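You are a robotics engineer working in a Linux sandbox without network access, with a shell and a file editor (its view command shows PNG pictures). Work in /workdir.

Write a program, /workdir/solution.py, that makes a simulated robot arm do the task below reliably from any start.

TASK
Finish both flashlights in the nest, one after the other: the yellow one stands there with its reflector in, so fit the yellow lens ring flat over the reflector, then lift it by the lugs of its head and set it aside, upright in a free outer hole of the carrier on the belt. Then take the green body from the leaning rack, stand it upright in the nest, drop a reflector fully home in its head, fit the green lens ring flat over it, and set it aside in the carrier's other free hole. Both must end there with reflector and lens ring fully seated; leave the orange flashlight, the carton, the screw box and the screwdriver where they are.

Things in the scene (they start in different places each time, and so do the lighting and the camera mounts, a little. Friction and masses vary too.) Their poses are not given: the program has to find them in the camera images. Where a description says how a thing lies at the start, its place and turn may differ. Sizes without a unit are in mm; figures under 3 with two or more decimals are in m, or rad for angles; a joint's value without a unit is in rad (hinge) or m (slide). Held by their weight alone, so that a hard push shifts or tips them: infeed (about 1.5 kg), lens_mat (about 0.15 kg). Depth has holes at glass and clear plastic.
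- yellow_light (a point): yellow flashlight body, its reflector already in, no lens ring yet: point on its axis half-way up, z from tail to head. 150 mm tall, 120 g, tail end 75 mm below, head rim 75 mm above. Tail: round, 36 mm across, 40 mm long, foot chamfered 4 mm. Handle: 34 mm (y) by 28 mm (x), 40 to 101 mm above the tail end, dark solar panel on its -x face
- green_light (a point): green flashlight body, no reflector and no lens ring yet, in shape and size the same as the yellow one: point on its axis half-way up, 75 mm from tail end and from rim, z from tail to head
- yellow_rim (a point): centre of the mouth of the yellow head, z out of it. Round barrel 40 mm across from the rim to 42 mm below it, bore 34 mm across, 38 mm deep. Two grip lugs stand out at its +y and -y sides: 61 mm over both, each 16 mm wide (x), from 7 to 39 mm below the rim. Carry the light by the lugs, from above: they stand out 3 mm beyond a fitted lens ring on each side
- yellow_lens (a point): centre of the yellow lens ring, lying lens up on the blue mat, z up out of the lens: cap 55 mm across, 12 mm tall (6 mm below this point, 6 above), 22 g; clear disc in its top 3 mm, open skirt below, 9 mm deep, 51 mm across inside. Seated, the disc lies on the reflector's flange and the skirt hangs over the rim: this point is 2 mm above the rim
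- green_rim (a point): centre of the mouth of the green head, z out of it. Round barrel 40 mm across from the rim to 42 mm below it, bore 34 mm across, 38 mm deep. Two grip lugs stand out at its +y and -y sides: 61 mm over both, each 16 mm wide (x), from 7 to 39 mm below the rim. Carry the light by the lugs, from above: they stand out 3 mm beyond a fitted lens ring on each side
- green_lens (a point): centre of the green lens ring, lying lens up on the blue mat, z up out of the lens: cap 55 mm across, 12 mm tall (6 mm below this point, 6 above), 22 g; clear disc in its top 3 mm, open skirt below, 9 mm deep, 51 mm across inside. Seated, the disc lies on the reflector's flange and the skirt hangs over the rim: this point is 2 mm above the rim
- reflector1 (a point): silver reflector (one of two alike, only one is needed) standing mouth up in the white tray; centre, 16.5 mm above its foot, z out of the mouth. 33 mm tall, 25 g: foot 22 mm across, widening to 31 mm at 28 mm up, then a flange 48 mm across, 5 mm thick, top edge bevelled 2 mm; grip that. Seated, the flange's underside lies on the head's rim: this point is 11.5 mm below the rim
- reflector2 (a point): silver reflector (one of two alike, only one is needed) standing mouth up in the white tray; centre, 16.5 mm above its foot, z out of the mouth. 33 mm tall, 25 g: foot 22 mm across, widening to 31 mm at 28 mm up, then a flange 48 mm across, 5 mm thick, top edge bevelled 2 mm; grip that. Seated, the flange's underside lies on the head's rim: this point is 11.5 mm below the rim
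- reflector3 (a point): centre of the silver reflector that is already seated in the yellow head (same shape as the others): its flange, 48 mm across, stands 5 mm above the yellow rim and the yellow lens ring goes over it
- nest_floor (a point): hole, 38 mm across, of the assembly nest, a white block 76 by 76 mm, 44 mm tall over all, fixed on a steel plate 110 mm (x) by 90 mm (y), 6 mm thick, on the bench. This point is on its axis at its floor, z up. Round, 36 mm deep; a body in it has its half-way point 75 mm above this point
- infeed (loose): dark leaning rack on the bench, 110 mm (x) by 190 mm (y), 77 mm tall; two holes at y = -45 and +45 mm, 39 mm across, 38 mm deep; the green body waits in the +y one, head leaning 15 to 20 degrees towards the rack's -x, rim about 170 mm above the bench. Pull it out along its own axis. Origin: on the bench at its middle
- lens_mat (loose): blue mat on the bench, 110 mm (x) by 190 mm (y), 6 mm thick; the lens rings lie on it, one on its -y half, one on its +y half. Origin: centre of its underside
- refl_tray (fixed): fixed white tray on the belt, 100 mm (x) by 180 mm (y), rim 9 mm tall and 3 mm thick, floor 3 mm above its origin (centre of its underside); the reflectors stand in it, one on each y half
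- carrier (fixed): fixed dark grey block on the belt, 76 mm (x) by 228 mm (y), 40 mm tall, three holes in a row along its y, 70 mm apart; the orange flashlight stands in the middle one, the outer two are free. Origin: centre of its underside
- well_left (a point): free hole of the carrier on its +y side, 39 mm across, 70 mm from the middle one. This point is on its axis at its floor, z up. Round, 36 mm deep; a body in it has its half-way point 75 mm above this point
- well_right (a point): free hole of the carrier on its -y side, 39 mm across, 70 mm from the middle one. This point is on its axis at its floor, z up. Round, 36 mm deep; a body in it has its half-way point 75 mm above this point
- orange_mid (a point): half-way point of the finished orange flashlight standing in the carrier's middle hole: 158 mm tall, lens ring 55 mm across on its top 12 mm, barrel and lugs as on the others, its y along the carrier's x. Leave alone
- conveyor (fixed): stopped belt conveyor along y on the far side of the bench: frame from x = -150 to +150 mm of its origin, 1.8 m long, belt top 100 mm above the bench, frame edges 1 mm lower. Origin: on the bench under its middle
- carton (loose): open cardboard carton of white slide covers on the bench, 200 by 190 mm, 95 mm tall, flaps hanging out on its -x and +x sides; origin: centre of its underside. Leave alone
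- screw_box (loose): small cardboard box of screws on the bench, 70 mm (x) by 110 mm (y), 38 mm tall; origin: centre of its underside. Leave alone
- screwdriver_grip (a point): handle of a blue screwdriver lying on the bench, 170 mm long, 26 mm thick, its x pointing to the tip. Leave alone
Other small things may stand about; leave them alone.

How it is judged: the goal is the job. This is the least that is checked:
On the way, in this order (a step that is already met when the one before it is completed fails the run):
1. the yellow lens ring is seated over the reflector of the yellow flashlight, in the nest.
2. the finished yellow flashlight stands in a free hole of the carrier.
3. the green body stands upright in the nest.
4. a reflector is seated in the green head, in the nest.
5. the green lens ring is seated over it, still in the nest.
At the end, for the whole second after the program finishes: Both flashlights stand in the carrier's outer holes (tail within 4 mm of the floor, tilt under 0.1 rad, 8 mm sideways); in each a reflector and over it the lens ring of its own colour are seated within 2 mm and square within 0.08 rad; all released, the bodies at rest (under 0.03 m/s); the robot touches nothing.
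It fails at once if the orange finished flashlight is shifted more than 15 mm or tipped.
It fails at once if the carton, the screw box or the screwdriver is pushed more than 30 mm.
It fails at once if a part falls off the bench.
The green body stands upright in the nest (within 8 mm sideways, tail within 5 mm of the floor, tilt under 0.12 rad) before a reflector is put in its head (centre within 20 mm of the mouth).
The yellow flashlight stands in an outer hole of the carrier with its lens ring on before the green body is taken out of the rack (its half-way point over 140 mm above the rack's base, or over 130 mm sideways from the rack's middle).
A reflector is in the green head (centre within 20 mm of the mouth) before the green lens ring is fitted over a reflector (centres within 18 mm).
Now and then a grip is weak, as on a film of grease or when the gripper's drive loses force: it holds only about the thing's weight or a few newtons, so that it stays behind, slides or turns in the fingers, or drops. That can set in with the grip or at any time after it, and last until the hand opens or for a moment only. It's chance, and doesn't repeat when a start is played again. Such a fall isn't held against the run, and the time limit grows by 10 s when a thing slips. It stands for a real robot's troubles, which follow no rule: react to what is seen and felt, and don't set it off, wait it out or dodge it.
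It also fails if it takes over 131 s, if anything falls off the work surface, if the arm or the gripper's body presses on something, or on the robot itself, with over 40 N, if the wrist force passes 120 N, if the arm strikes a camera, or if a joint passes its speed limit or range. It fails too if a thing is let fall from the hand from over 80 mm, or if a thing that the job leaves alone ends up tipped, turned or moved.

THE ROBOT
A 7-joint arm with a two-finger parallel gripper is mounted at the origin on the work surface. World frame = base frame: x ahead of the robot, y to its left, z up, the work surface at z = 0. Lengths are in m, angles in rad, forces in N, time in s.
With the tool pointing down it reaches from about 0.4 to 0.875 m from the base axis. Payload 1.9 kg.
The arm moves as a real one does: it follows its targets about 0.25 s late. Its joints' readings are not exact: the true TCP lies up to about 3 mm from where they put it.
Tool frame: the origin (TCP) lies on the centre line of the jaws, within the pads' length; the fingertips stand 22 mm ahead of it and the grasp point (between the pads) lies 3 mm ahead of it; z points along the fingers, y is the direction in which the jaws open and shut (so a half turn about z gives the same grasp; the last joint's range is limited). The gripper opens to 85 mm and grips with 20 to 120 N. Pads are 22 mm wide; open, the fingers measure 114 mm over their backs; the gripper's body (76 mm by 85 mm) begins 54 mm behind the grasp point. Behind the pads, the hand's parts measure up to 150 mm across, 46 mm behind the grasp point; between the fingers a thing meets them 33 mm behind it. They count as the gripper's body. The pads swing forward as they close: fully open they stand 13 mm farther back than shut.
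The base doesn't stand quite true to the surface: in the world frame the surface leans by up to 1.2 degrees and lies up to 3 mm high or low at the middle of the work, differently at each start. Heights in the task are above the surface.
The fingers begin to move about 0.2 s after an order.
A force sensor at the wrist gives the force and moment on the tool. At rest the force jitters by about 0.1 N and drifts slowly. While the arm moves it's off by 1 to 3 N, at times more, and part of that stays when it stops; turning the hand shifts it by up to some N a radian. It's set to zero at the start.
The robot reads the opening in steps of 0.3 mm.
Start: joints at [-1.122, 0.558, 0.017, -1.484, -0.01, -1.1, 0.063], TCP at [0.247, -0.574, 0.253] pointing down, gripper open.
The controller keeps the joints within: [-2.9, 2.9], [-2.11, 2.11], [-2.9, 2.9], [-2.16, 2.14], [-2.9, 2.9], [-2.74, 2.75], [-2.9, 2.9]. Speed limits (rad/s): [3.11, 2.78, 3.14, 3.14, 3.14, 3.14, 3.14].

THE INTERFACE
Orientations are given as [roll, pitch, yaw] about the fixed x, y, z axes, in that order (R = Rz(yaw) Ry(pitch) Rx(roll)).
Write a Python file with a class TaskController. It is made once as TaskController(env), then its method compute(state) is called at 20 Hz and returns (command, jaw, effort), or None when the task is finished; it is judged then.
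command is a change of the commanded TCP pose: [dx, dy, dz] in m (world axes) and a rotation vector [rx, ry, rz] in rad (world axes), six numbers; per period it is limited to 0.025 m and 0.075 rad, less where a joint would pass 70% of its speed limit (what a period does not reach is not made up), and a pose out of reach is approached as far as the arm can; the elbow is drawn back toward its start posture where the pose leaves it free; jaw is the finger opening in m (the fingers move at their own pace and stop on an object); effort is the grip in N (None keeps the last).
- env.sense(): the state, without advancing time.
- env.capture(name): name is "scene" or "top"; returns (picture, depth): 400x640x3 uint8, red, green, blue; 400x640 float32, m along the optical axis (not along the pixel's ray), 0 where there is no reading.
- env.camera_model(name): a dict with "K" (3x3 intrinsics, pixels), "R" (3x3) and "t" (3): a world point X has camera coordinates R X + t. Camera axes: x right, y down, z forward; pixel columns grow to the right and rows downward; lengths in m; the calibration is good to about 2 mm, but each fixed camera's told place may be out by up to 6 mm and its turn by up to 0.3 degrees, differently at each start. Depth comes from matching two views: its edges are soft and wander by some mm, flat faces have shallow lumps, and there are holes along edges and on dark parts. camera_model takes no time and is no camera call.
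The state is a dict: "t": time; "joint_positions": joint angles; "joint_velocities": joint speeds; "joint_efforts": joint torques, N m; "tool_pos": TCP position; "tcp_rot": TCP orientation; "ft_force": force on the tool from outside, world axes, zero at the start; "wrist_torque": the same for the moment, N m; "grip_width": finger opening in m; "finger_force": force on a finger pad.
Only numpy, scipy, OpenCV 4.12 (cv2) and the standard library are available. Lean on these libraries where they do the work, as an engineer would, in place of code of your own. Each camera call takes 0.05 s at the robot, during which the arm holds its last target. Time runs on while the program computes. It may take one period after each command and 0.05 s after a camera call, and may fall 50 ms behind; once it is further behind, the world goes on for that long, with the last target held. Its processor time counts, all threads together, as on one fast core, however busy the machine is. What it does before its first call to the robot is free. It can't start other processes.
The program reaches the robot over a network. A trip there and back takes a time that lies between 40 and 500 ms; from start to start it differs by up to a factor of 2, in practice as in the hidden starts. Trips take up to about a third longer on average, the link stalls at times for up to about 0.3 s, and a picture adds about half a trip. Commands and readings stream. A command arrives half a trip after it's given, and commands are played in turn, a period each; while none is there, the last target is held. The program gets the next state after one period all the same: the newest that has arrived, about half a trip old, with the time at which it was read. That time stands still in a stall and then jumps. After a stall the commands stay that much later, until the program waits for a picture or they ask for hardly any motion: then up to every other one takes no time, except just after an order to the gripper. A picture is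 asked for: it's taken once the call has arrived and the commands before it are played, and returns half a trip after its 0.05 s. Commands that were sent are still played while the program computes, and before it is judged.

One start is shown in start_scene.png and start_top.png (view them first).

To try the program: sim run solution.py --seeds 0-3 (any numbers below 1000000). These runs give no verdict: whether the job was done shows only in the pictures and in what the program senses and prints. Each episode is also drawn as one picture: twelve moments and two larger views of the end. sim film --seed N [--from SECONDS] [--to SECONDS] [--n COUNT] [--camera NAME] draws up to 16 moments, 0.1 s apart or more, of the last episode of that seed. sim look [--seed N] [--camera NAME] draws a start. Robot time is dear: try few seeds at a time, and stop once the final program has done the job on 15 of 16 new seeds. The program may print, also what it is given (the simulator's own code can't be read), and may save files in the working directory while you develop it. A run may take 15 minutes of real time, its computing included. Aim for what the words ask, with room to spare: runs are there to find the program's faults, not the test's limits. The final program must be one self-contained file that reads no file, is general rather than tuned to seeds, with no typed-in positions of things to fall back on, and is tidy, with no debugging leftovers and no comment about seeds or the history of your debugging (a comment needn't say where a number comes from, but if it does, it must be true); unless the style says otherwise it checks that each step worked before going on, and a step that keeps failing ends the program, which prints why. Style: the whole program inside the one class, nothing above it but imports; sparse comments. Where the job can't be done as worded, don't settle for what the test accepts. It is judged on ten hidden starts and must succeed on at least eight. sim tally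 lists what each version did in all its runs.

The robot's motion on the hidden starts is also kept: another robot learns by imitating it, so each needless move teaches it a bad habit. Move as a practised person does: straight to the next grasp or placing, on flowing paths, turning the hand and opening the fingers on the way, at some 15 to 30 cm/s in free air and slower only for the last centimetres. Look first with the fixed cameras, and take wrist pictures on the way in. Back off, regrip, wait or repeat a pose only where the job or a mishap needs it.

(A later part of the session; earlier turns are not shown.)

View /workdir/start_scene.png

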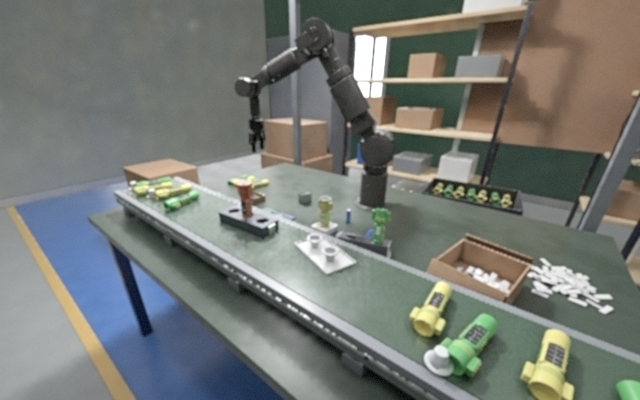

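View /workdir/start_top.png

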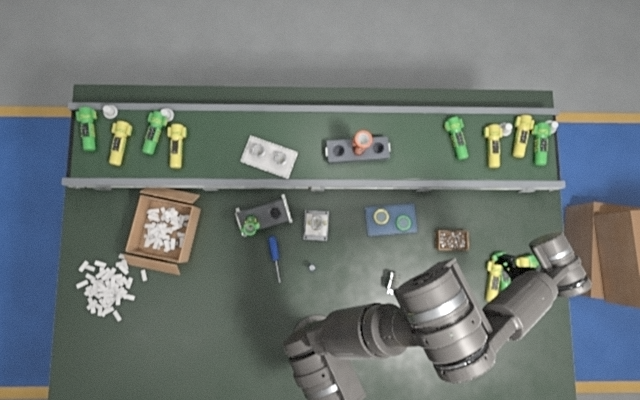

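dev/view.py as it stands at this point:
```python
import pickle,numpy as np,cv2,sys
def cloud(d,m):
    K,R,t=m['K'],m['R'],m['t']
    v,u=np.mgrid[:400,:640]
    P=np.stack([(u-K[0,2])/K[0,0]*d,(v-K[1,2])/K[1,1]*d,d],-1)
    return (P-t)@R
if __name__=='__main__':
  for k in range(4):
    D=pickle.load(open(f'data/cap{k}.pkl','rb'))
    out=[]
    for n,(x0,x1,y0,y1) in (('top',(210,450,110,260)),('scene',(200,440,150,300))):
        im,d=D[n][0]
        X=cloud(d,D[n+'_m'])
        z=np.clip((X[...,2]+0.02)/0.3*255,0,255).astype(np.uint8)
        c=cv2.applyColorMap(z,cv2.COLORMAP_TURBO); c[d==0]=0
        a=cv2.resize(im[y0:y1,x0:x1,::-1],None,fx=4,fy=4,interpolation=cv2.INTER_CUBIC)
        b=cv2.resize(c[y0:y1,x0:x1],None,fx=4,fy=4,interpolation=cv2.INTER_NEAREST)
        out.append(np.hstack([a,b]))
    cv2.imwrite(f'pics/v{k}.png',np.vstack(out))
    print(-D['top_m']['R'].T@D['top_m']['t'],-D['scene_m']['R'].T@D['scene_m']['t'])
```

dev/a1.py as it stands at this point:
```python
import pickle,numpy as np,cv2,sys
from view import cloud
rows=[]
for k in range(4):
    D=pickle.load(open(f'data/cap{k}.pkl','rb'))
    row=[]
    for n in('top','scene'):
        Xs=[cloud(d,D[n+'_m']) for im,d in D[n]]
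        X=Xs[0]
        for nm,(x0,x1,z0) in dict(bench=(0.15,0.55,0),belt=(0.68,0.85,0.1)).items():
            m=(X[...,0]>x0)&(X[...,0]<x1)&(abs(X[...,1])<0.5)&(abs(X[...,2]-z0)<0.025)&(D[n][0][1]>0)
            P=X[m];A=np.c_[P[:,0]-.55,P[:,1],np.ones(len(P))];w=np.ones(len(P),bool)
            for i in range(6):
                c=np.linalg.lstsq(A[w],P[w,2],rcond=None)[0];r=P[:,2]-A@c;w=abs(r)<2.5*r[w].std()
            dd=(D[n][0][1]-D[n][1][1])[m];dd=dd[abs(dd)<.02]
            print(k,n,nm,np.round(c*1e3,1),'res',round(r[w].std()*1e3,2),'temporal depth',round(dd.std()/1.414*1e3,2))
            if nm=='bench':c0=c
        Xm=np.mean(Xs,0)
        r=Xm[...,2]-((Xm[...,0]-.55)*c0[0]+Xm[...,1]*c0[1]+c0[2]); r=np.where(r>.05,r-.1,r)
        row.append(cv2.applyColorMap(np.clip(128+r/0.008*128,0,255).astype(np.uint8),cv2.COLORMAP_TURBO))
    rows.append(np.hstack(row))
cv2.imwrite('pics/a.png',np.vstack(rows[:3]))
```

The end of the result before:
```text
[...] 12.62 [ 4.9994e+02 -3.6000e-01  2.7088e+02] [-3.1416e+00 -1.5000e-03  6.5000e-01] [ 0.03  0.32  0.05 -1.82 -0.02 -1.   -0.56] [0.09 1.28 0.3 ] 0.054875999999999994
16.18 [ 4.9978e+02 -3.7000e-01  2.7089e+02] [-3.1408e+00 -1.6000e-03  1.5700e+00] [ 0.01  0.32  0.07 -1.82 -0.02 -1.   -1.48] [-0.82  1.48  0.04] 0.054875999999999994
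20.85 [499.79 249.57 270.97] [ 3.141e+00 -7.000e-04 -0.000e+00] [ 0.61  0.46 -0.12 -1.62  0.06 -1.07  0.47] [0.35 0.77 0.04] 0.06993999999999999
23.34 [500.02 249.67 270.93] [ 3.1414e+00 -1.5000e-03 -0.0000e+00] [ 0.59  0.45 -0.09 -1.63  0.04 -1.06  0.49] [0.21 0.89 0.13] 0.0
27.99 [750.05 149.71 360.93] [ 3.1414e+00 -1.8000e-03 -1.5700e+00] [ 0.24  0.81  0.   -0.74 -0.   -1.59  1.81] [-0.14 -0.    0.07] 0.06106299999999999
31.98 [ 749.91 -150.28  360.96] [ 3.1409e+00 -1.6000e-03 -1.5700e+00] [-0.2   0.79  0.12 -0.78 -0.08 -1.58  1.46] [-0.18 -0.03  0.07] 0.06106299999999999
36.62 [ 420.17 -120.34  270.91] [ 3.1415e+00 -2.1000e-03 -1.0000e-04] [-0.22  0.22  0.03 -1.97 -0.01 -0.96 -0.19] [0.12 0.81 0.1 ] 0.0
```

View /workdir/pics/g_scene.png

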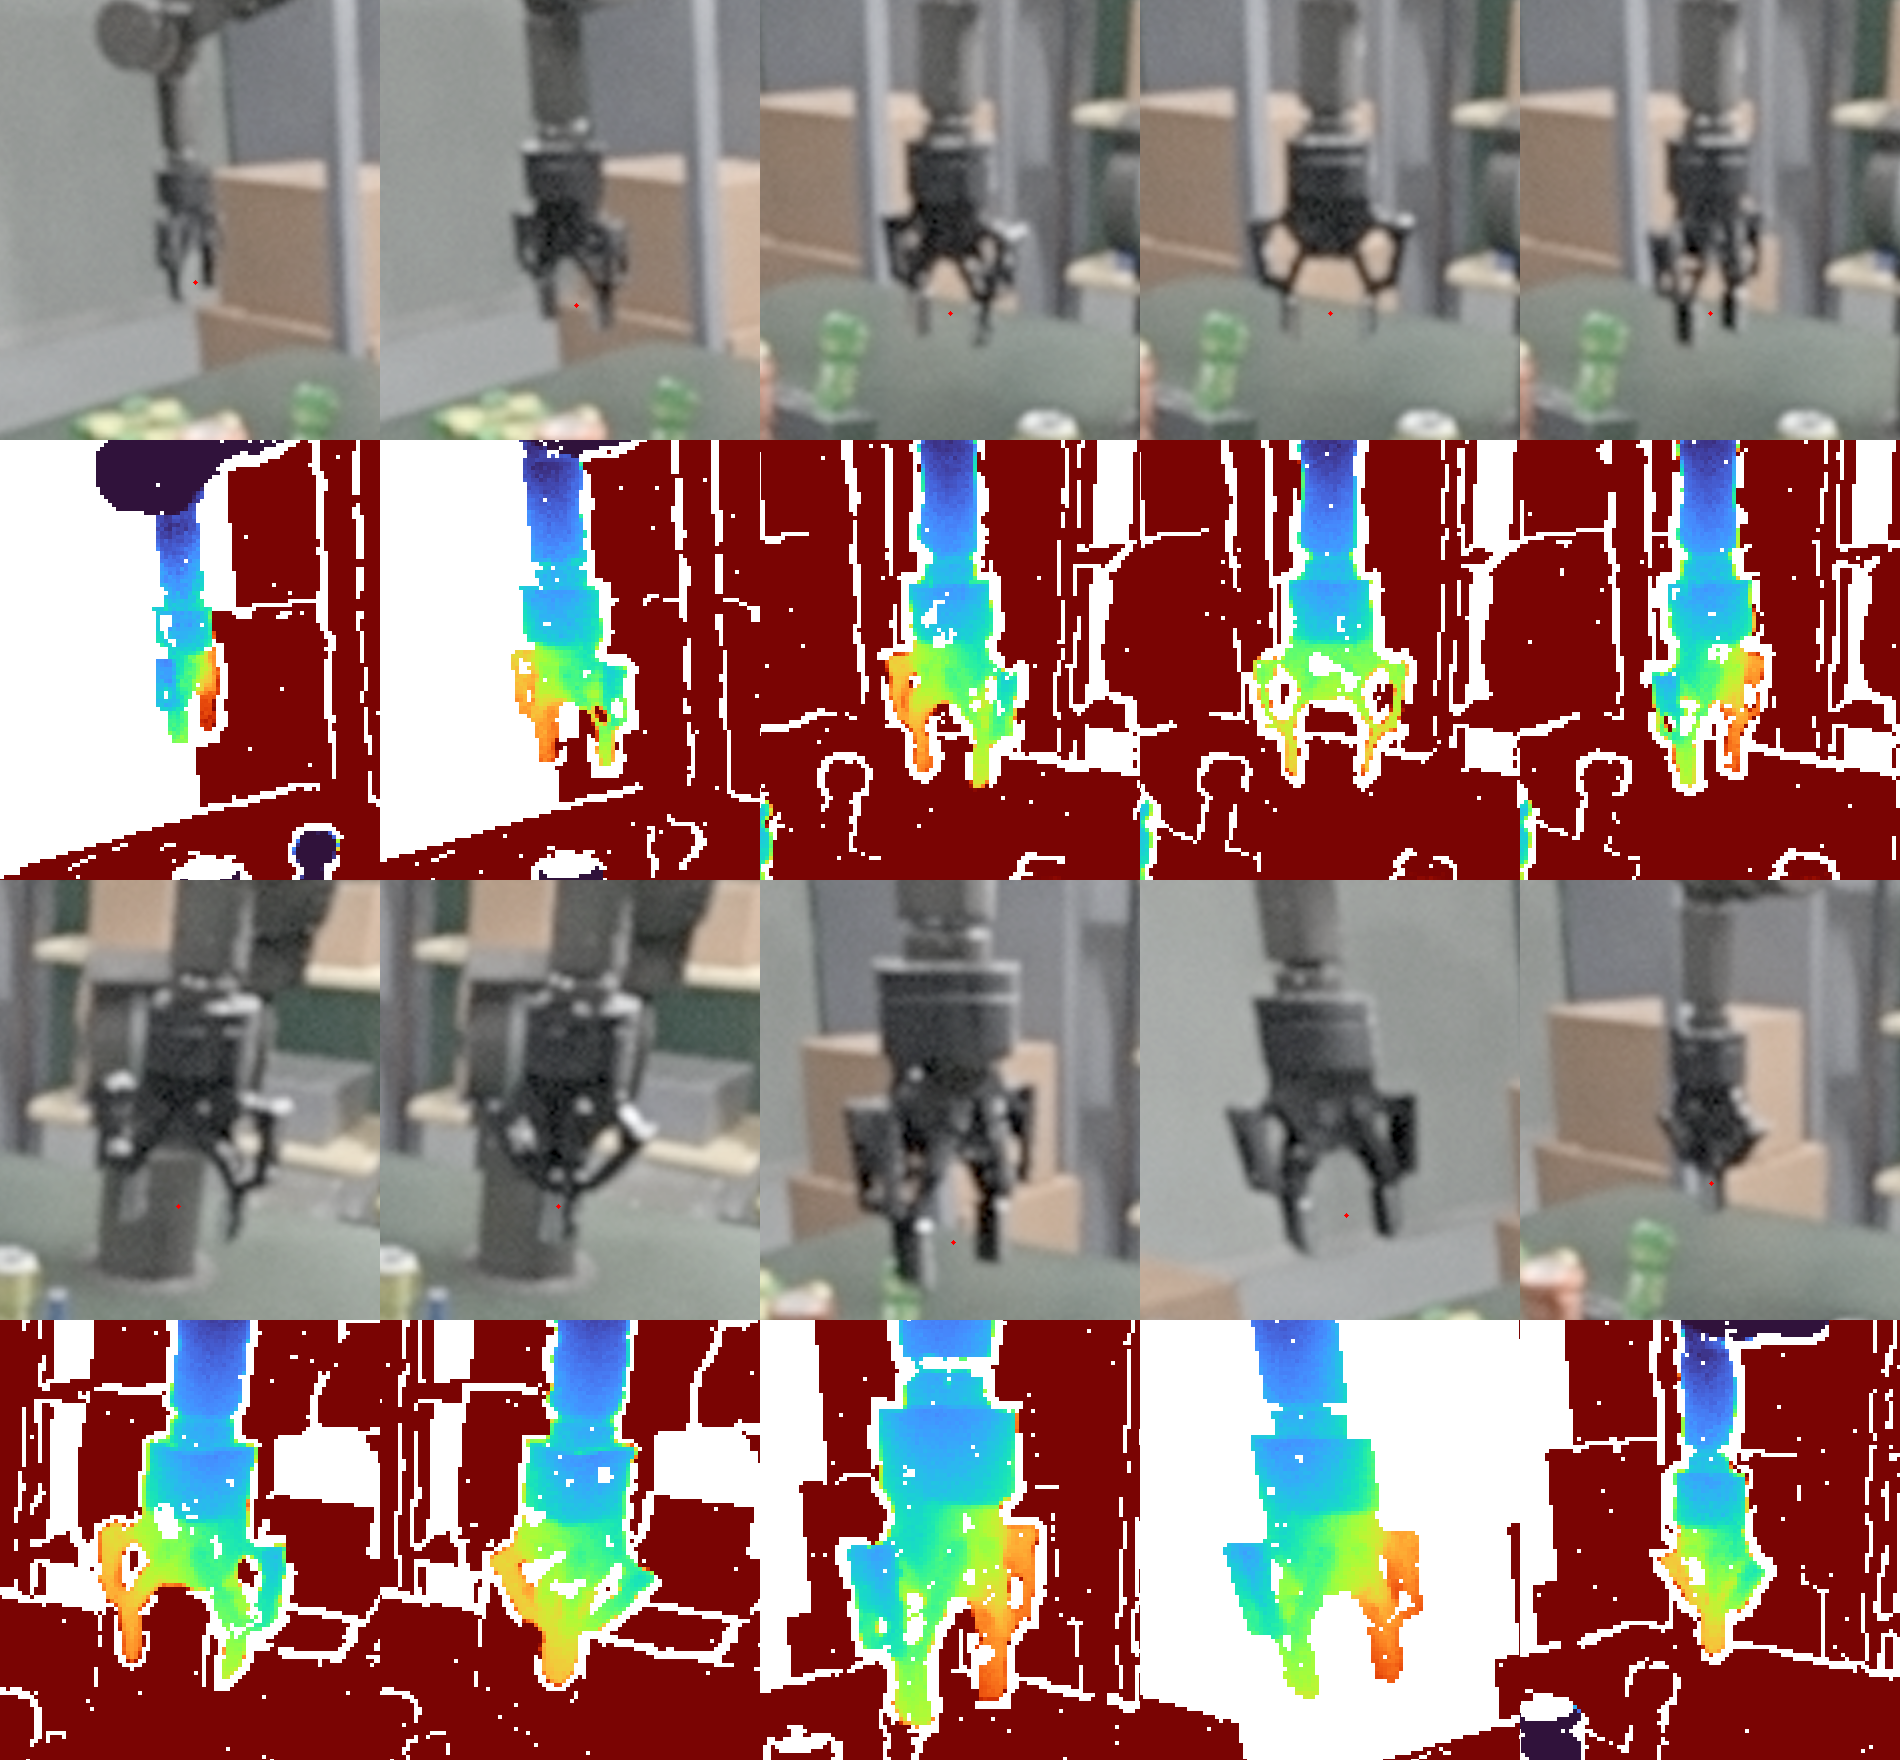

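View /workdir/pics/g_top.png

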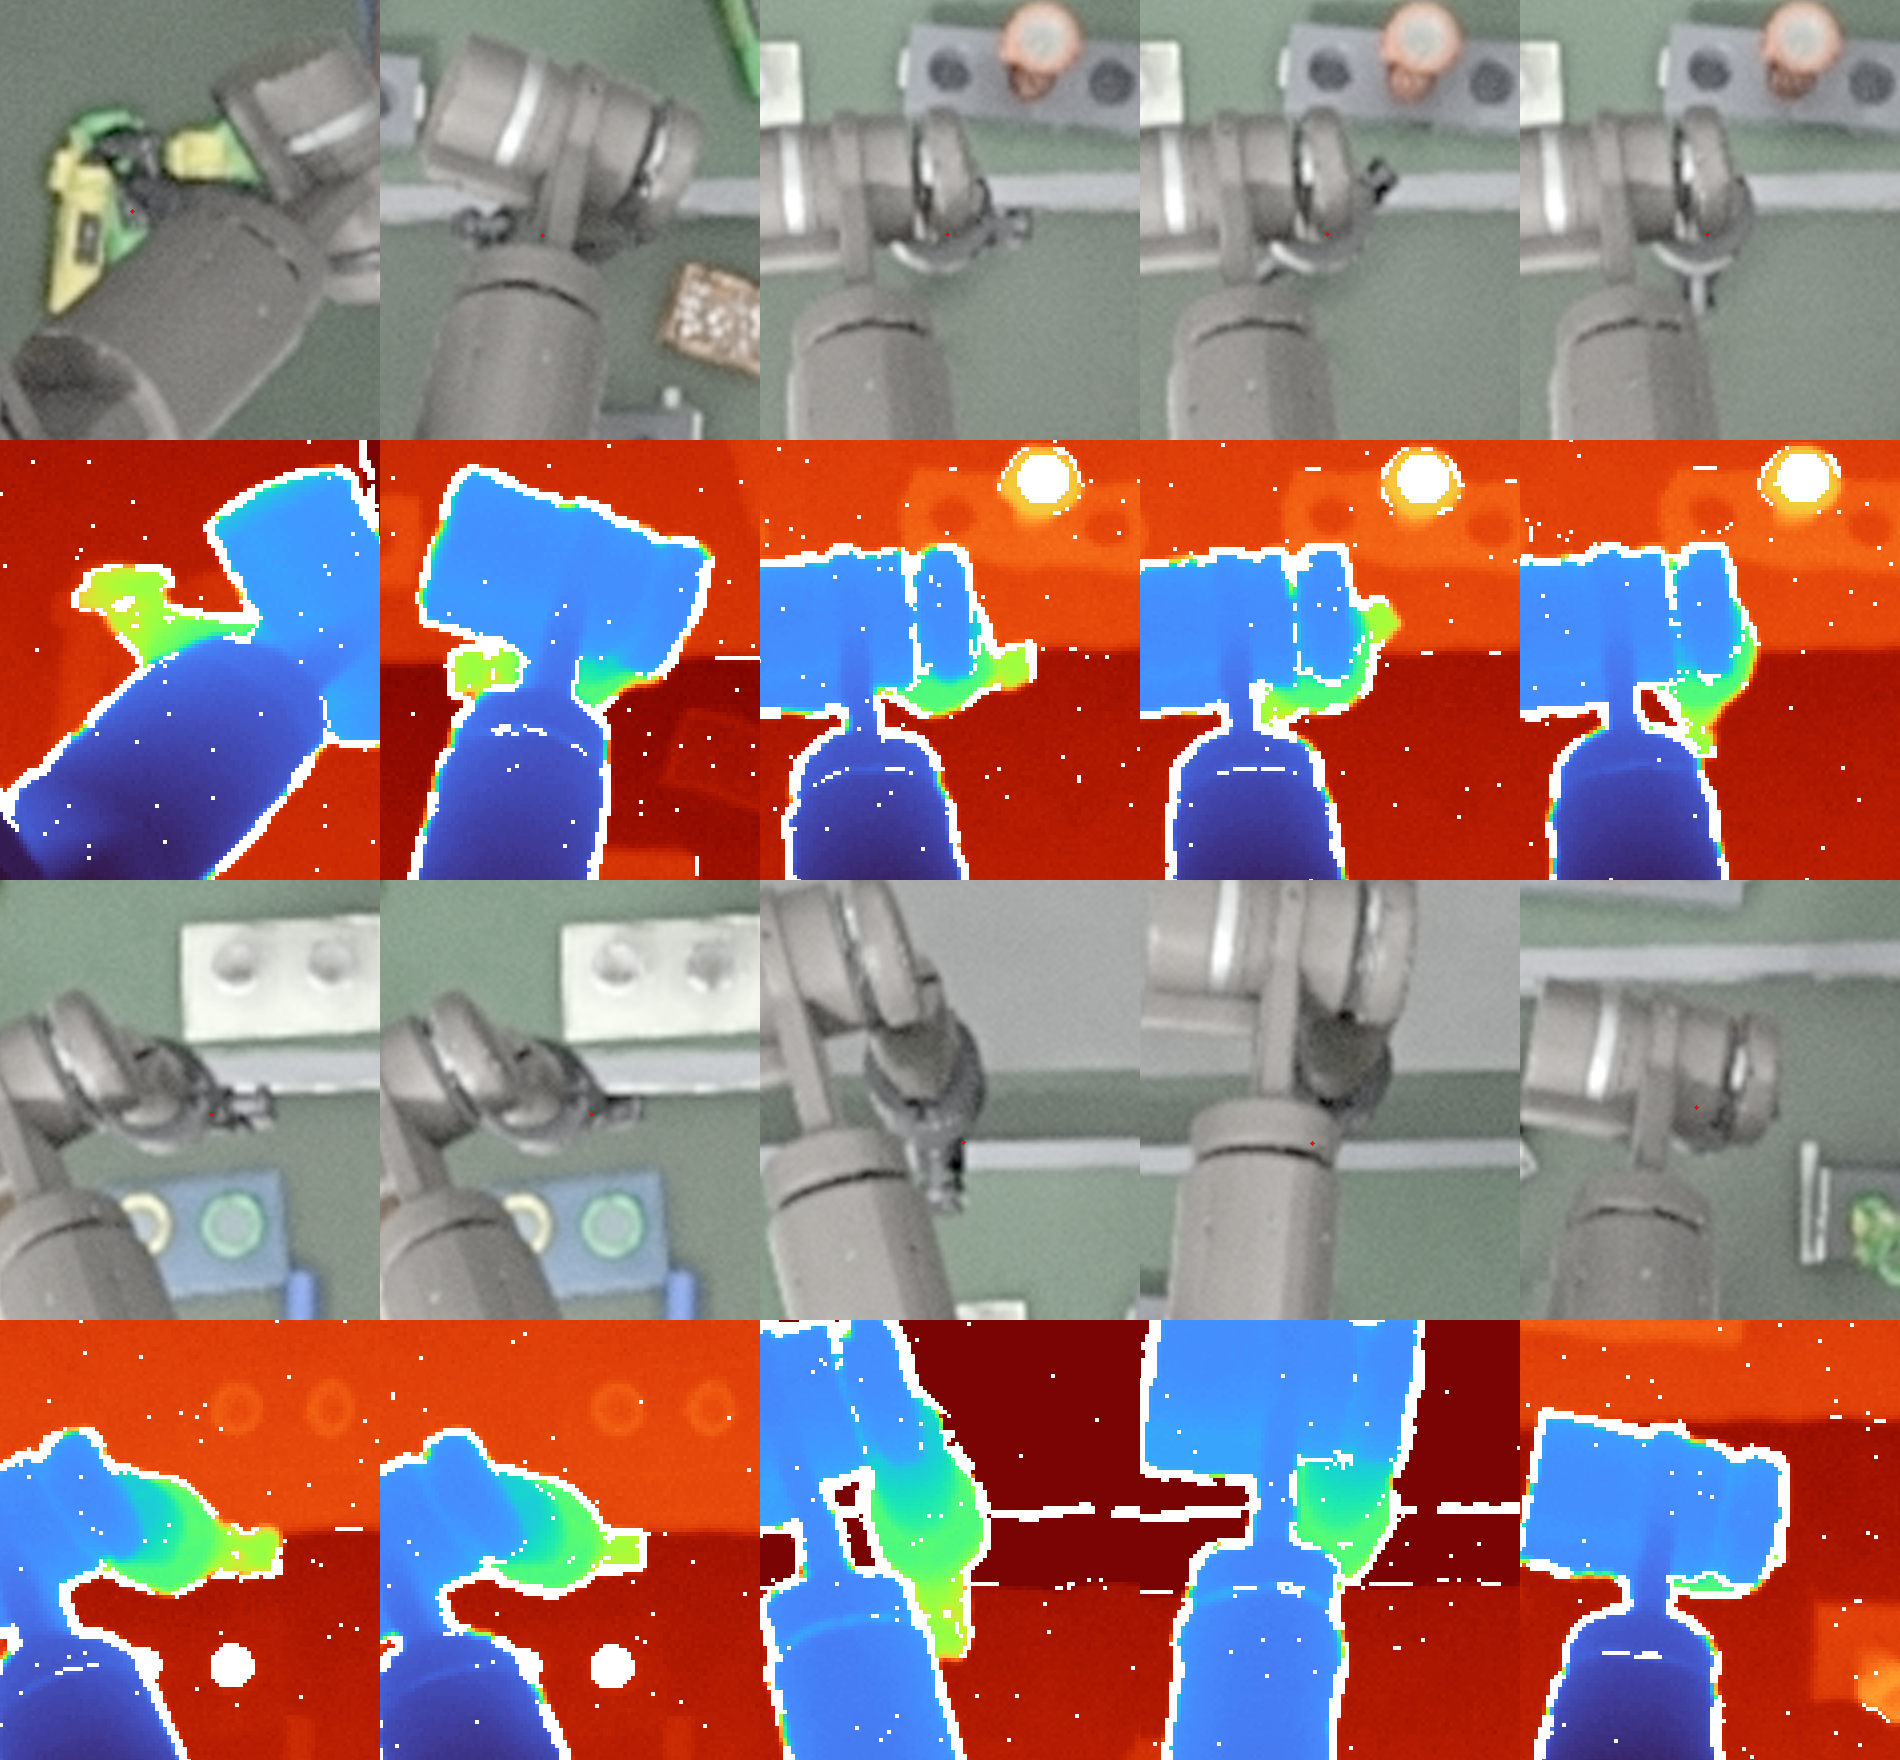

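```bash
cd /workdir; cat > dev/a3.py <<'E'
import pickle,numpy as np,cv2,glob
from view import cloud
from scipy.spatial.transform import Rotation as Rot
from scipy.optimize import least_squares
D=pickle.load(open(glob.glob('data/ex1*')[0],'rb'))
m=D['cams']['scene'];C=-m['R'].T@m['t']
img=np.zeros((900,1500,3),np.uint8)
for k,s in enumerate(D['shots']):
    im,d=s['scene'];p=s['st']['tool_pos'];X=cloud(d,m)-p
    ok=cv2.erode(((d>0)&(np.hypot(X[...,0],X[...,1])<.07)).astype(np.uint8),np.ones((3,3)))>0
    v=(p-C)[:2];v/=np.linalg.norm(v);l=np.array([-v[1],v[0]])
    out=[]
    for z0,z1 in((.10,.135),(.18,.25)):
        P=X[ok&(X[...,2]>z0)&(X[...,2]<z1)]
        f=least_squares(lambda q:np.hypot(P[:,0]-q[0],P[:,1]-q[1])-q[2],[0,0,.03],loss='soft_l1',f_scale=.002)
        r=.0375 if z0<.15 else .025
        g=least_squares(lambda q:np.hypot(P[:,0]-q[0],P[:,1]-q[1])-r,[0,0],loss='soft_l1',f_scale=.002)
        out+=[len(P),np.round(f.x*1e3,1),np.round([g.x@v*1e3,g.x@l*1e3],1)]
    print(k,*out)
    P=X[(d>0)&(np.hypot(X[...,0],X[...,1])<.08)&(X[...,2]>-.04)&(X[...,2]<.32)]
    Q=P[abs(P[:,:2]@l-g.x@l)<.008]
    for q in Q: cv2.circle(img,(int(k*150+120+(q[:2]@v)*2500),int(820-q[2]*2500)),1,(255,255,255),-1)
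for z in range(0,33,2):
    cv2.line(img,(0,820-z*25),(1500,820-z*25),(0,0,90));cv2.putText(img,str(z*10),(0,820-z*25),0,.4,(0,255,0))
cv2.imwrite('pics/a.png',img)
# frame to frame
D=pickle.load(open('data/cap0.pkl','rb'))
T=[]
for im,d in D['top']:
    X=cloud(d,D['top_m']);z=cv2.applyColorMap(np.clip((X[...,2]+0.02)/0.3*255,0,255).astype(np.uint8),cv2.COLORMAP_TURBO);z[d==0]=0
    b=(z*.5+im[...,::-1]*.5).astype(np.uint8)
    T.append(cv2.resize(np.vstack([z[130:260,270:425],b[130:260,270:425]]),None,fx=4,fy=4,interpolation=0))
cv2.imwrite('pics/b.png',np.hstack(T))
E
python3 dev/a3.py
```

View /workdir/pics/a.png

View /workdir/pics/b.png

```text
0 43 [ 3.8  7.6 33.1] [-3.6 -1.7] 123 [ 2.6 -1.4 23.9] [0.5 3. ]
1 157 [ 0.5  0.1 37.9] [-0.8  0.4] 238 [ 3.5  1.6 22.2] [-0.3  1.4]
2 117 [-0.4 -0.4 37.6] [0.4 0.1] 284 [ 3.2  1.9 21.7] [0.1 0.3]
3 147 [ 1.5  1.3 34.6] [1.4 0.2] 265 [ 1.8  1.1 22.5] [0.7 0.1]
4 171 [ 1.2  1.4 35. ] [ 1.  -0.2] 267 [ 3.   1.5 21.7] [0.4 0.6]
5 230 [ 1.2  1.3 38.4] [-2.6 -0.7] 432 [ 4.6  1.1 23.4] [-3.   0.9]
6 231 [ 2.8  1.3 35.3] [-0.6 -0. ] 454 [ 2.5  0.3 23.7] [-1.   0.8]
7 479 [-0.4 -0.8 38.7] [-0.5  0.4] 873 [ 0.3 -0.6 25.5] [-0.4  0.6]
8 370 [ 2.3 -0.6 37.7] [-0.9  2.3] 537 [ 3.  -0.3 23.8] [-0.   2.7]
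9 155 [-5.1  0.8 39.7] [ 0.8 -3.7] 207 [-1.8  0.9 25.8] [-0.1 -1.8]
```

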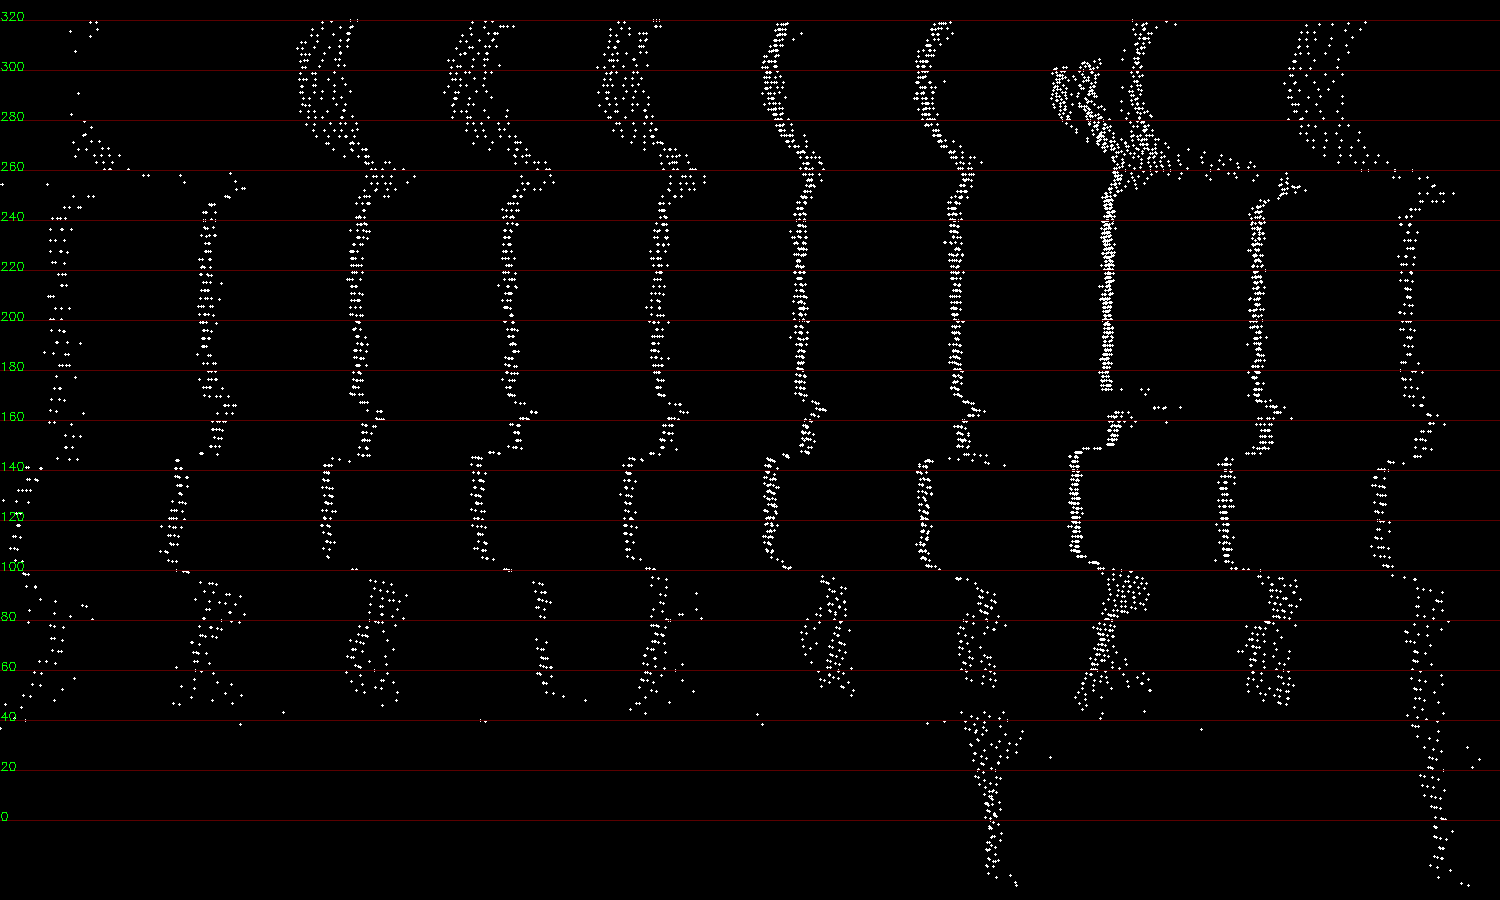

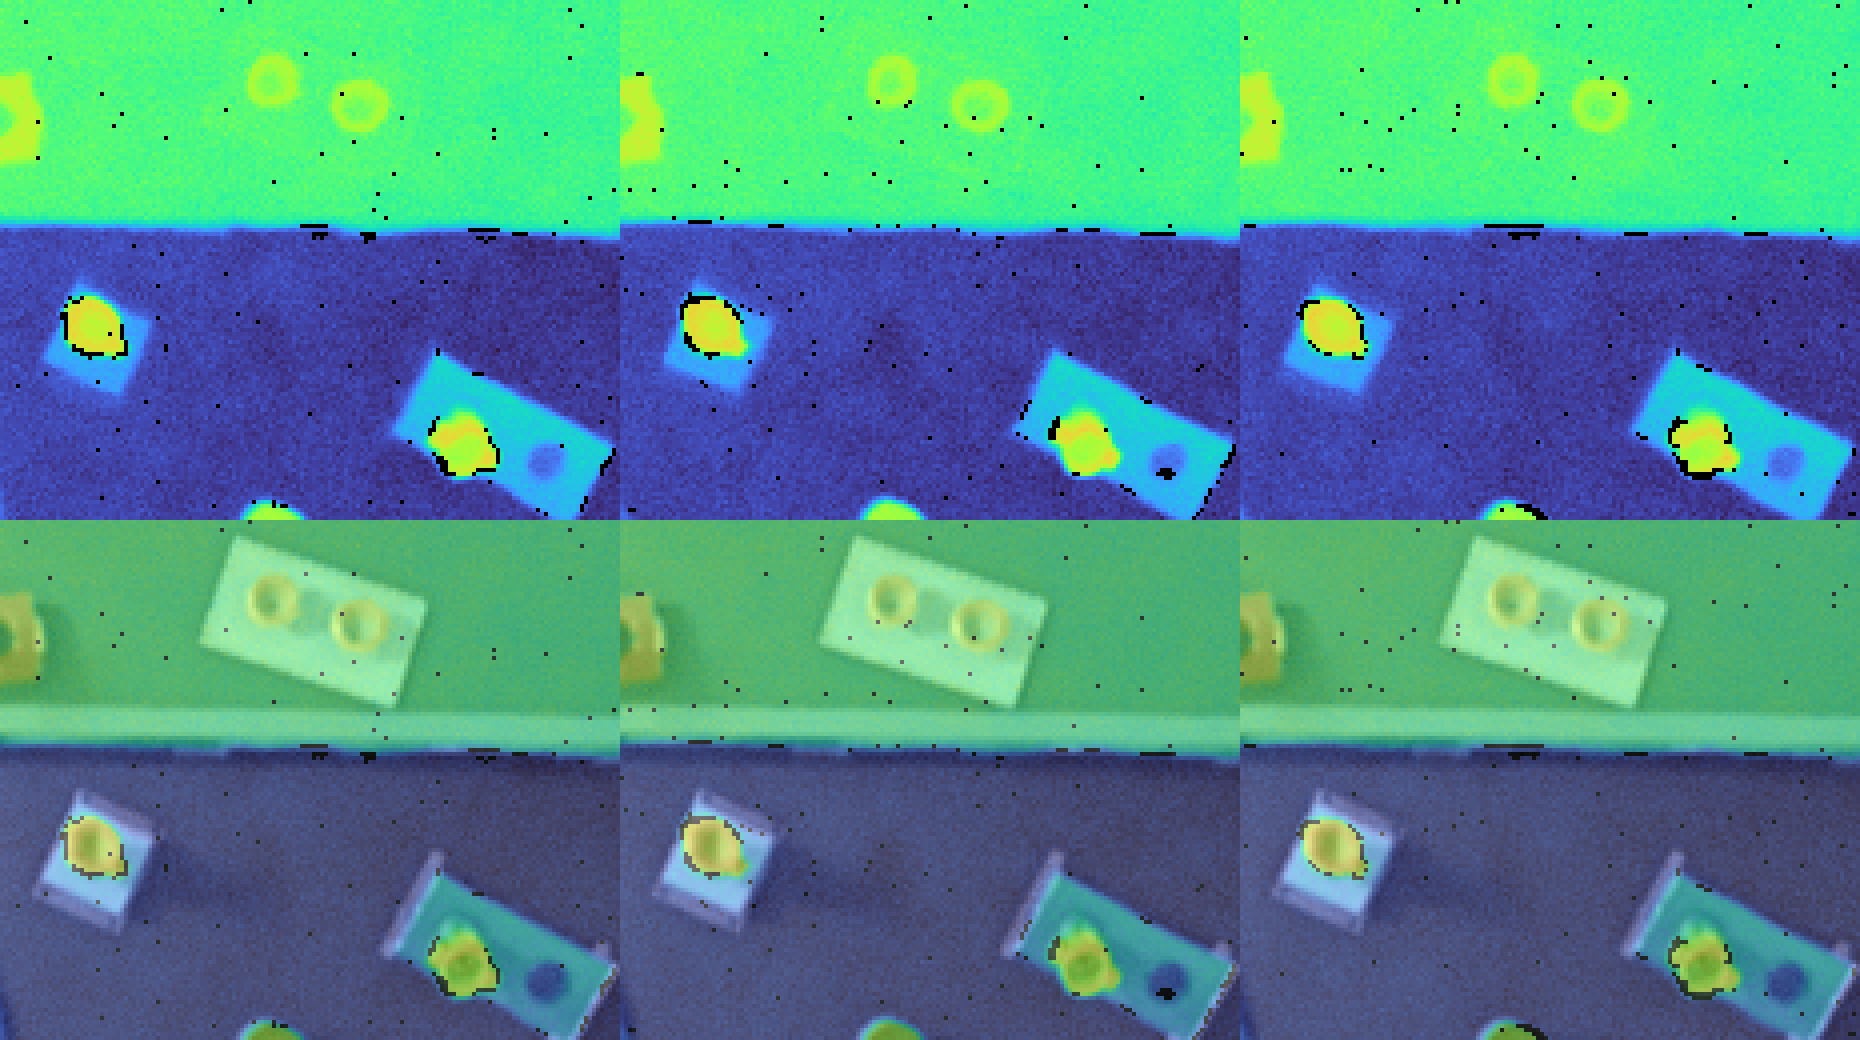

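```bash
cd /workdir; cat > dev/a4.py <<'E'
import pickle,numpy as np,cv2,glob
from view import cloud
from scipy.spatial.transform import Rotation as Rot
from scipy.optimize import least_squares
rows=[]
for k in range(4):
    D=pickle.load(open(f'data/cap{k}.pkl','rb'))
    cams={}
    for n in('top','scene'):
        im,d=D[n][0];m=D[n+'_m'];X=cloud(d,m)
        b=(X[...,0]>.1)&(X[...,0]<.58)&(abs(X[...,2])<.03);c=(X[...,0]>.66)&(X[...,0]<.86)&(abs(X[...,2]-.1)<.03)
        f=im.astype(int);g=(f[...,1]>f[...,0]+3)&(f[...,1]>f[...,2]+3)
        ok=(b|c)&(abs(X[...,1])<.6)&(d>0)&g
        P=X[ok];A=np.c_[P[:,0]-.55,P[:,1],np.ones(len(P)),c[ok]];w=np.ones(len(P),bool)
        for i in range(8):
            q=np.linalg.lstsq(A[w],P[w,2],rcond=None)[0];r=P[:,2]-A@q;w=abs(r)<2.5*r[w].std()
        print(k,n,np.round(q*1e3,1),len(P))
        cams[n]=(im,d,m,X)
    im,d,m,X=cams['top']
    f=im.astype(int)
    gm=(f[...,1]-np.maximum(f[...,0],f[...,2])>25)&(X[...,2]>.12)&(X[...,0]<.6)&(d>0)&(abs(X[...,1])<.45)&(X[...,2]<.2)
    G=np.median(X[gm],0)
    ym=(X[...,2]>.14)&(X[...,2]<.18)&(X[...,0]<.6)&(X[...,0]>.42)&(abs(X[...,1])<.2)&(d>0)&(np.linalg.norm(X-G,axis=-1)>.06)
    Y=np.median(X[ym],0)
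    om=(f[...,0]-f[...,1]>40)&(X[...,2]>.2)&(d>0)&(X[...,0]>.6);O=np.median(X[om],0)
    T=[]
    for p in(G-[0,0,.06],Y-[0,0,.07],O-[0,0,.08]):
        for n in cams:
            im,d,m,X=cams[n];c=m['R']@p+m['t'];u=m['K']@c/c[2];s=5.5 if p[0]<.6 else 3.5
            M=np.array([[s,0,160-s*u[0]],[0,s,190-s*u[1]]])
            T.append(cv2.warpAffine(im[...,::-1],M,(320,380),flags=cv2.INTER_CUBIC))
    rows.append(np.hstack(T));print(G,Y,O)
cv2.imwrite('pics/a.png',np.vstack(rows))
E
python3 dev/a4.py
```

View /workdir/pics/a.png

```text
0 top [  6.9  14.2   1.2 100. ] 41112
0 scene [  2.3  19.8  -8.1 101.3] 17136
[ 0.3596699  -0.22257975  0.1448431 ] [0.45580514 0.09257779 0.15511693] [0.61039952 0.23639439 0.2632511 ]
1 top [-0.4 12.7  4.4 99.8] 39842
1 scene [ -4.6  15.    5.8 100.4] 16314
[ 0.33488261 -0.29964647  0.14786308] [ 0.47660473 -0.09151203  0.15080709] [0.61257734 0.20203706 0.26032316]
2 top [ 19.1   2.7  -2.6 100.3] 38485
2 scene [ 20.5   4.3  -4.3 100.8] 18286
[ 0.41899122 -0.32538395  0.1427331 ] [ 0.42330372 -0.13215968  0.15216369] [ 0.66238585 -0.09880654  0.25804859]
3 top [-18.4   3.6  -4.  100.4] 41333
3 scene [-15.8   2.5  -8.9 100.8] 19324
[ 0.30471902 -0.29833665  0.15062934] [0.42696452 0.05792479 0.15254513] [ 0.64300244 -0.07241174  0.24958666]
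```

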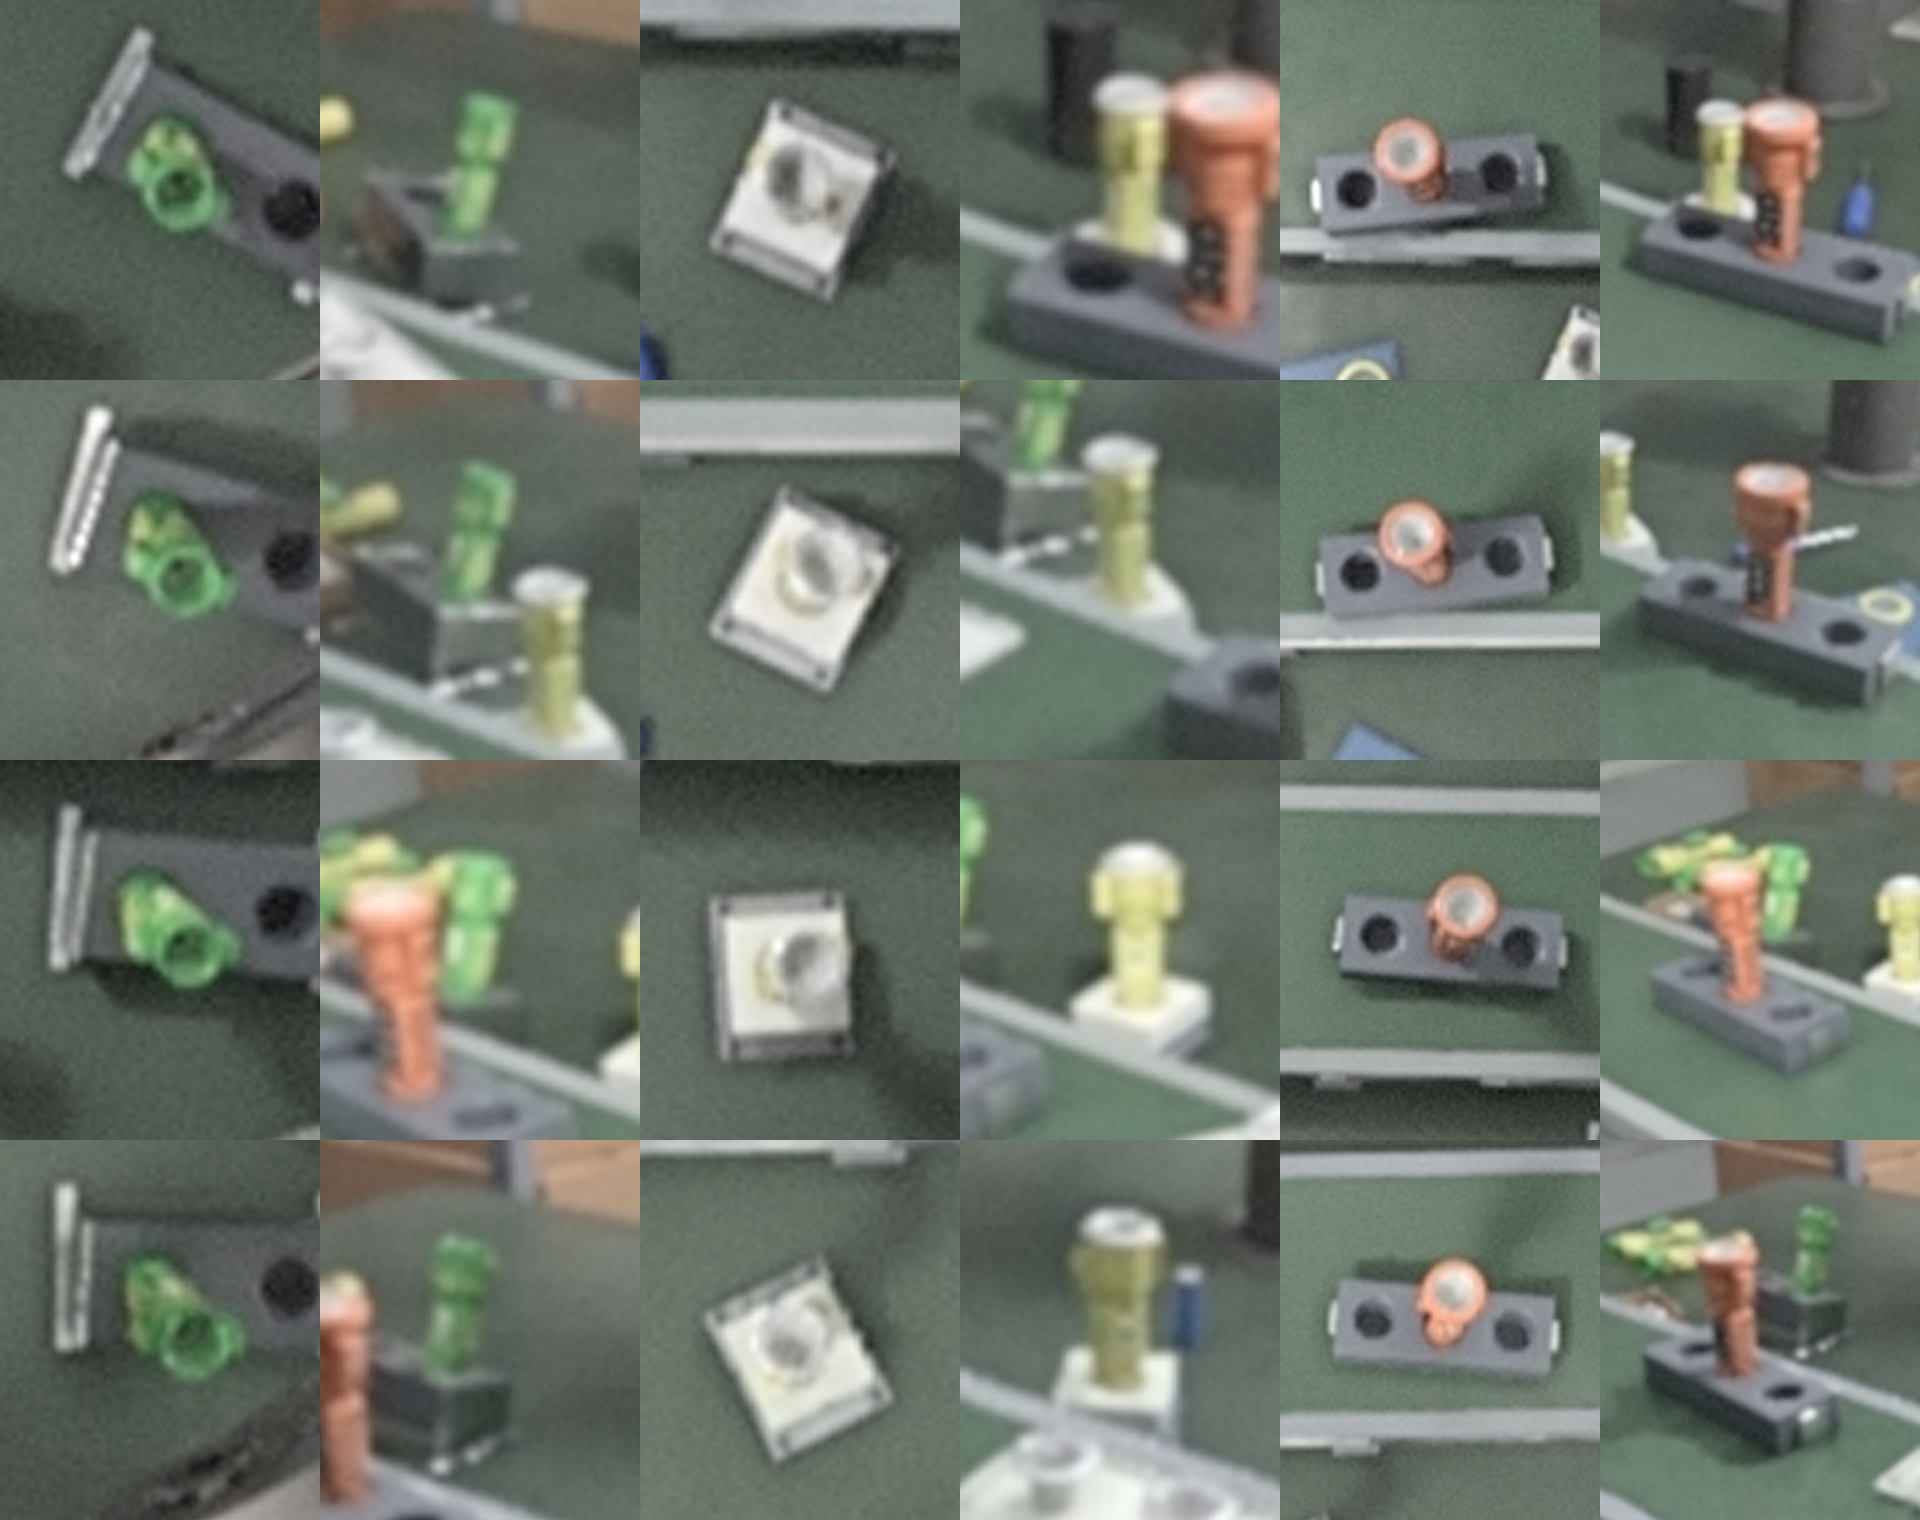

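```bash
cd /workdir; cat > dev/kin.py <<'E'
import pickle,numpy as np,glob
from scipy.spatial.transform import Rotation as Rot
from scipy.optimize import least_squares
import itertools
D=pickle.load(open(glob.glob('data/ex1*')[0],'rb'))
L=[l[0] for l in D['log']][::3]
Q=np.array([s['joint_positions'] for s in L]);P=np.array([s['tool_pos'] for s in L]);R=Rot.from_euler('xyz',[s['tcp_rot'] for s in L])
best=[]
for sg in itertools.product((1,-1),repeat=7):
    r=Rot.identity(len(Q));Rs=[]
    for i in range(7):
        r=r*Rot.from_euler('zy'[i%2],Q[:,i:i+1]*sg[i]);Rs.append(r)
    e=r.inv()*R;best.append(((e*e[0].inv()).magnitude().max(),sg,e[0].as_euler('xyz'),Rs))
best.sort(key=lambda b:b[0]);print([b[:3] for b in best[:3]])
Rs=best[0][3]
A=np.concatenate([np.tile(np.eye(3),(len(Q),1,1))[:,:,2:]]+[Rs[i].as_matrix()[:,:,c] for i,c in((0,[0,1]),(1,[0,2]),(2,[0,1]),(3,[0,2]),(4,[0,1]),(5,[0,2]))],2).reshape(-1,13)
x=np.linalg.lstsq(A,P.ravel(),rcond=None)[0];print(np.round(x,4),abs(A@x-P.ravel()).max())
E
python3 dev/kin.py
```

```text
[(np.float64(9.46335933258217e-16), (1, 1, 1, -1, 1, -1, 1), array([0.        , 0.        , 3.14157718])), (np.float64(0.029710788795375722), (1, -1, 1, 1, 1, 1, 1), array([ 4.60845439e-05, -3.26412028e-03,  3.14157711e+00])), (np.float64(0.1938481632312612), (1, 1, 1, -1, -1, -1, 1), array([-1.81664736e-02,  1.05382338e-03,  3.13229646e+00]))]
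[ 0.3014  0.      0.09   -0.      0.5098  0.     -0.0698  0.      0.3957
 -0.     -0.054   0.      0.3004] 1.8318679906315083e-15
```

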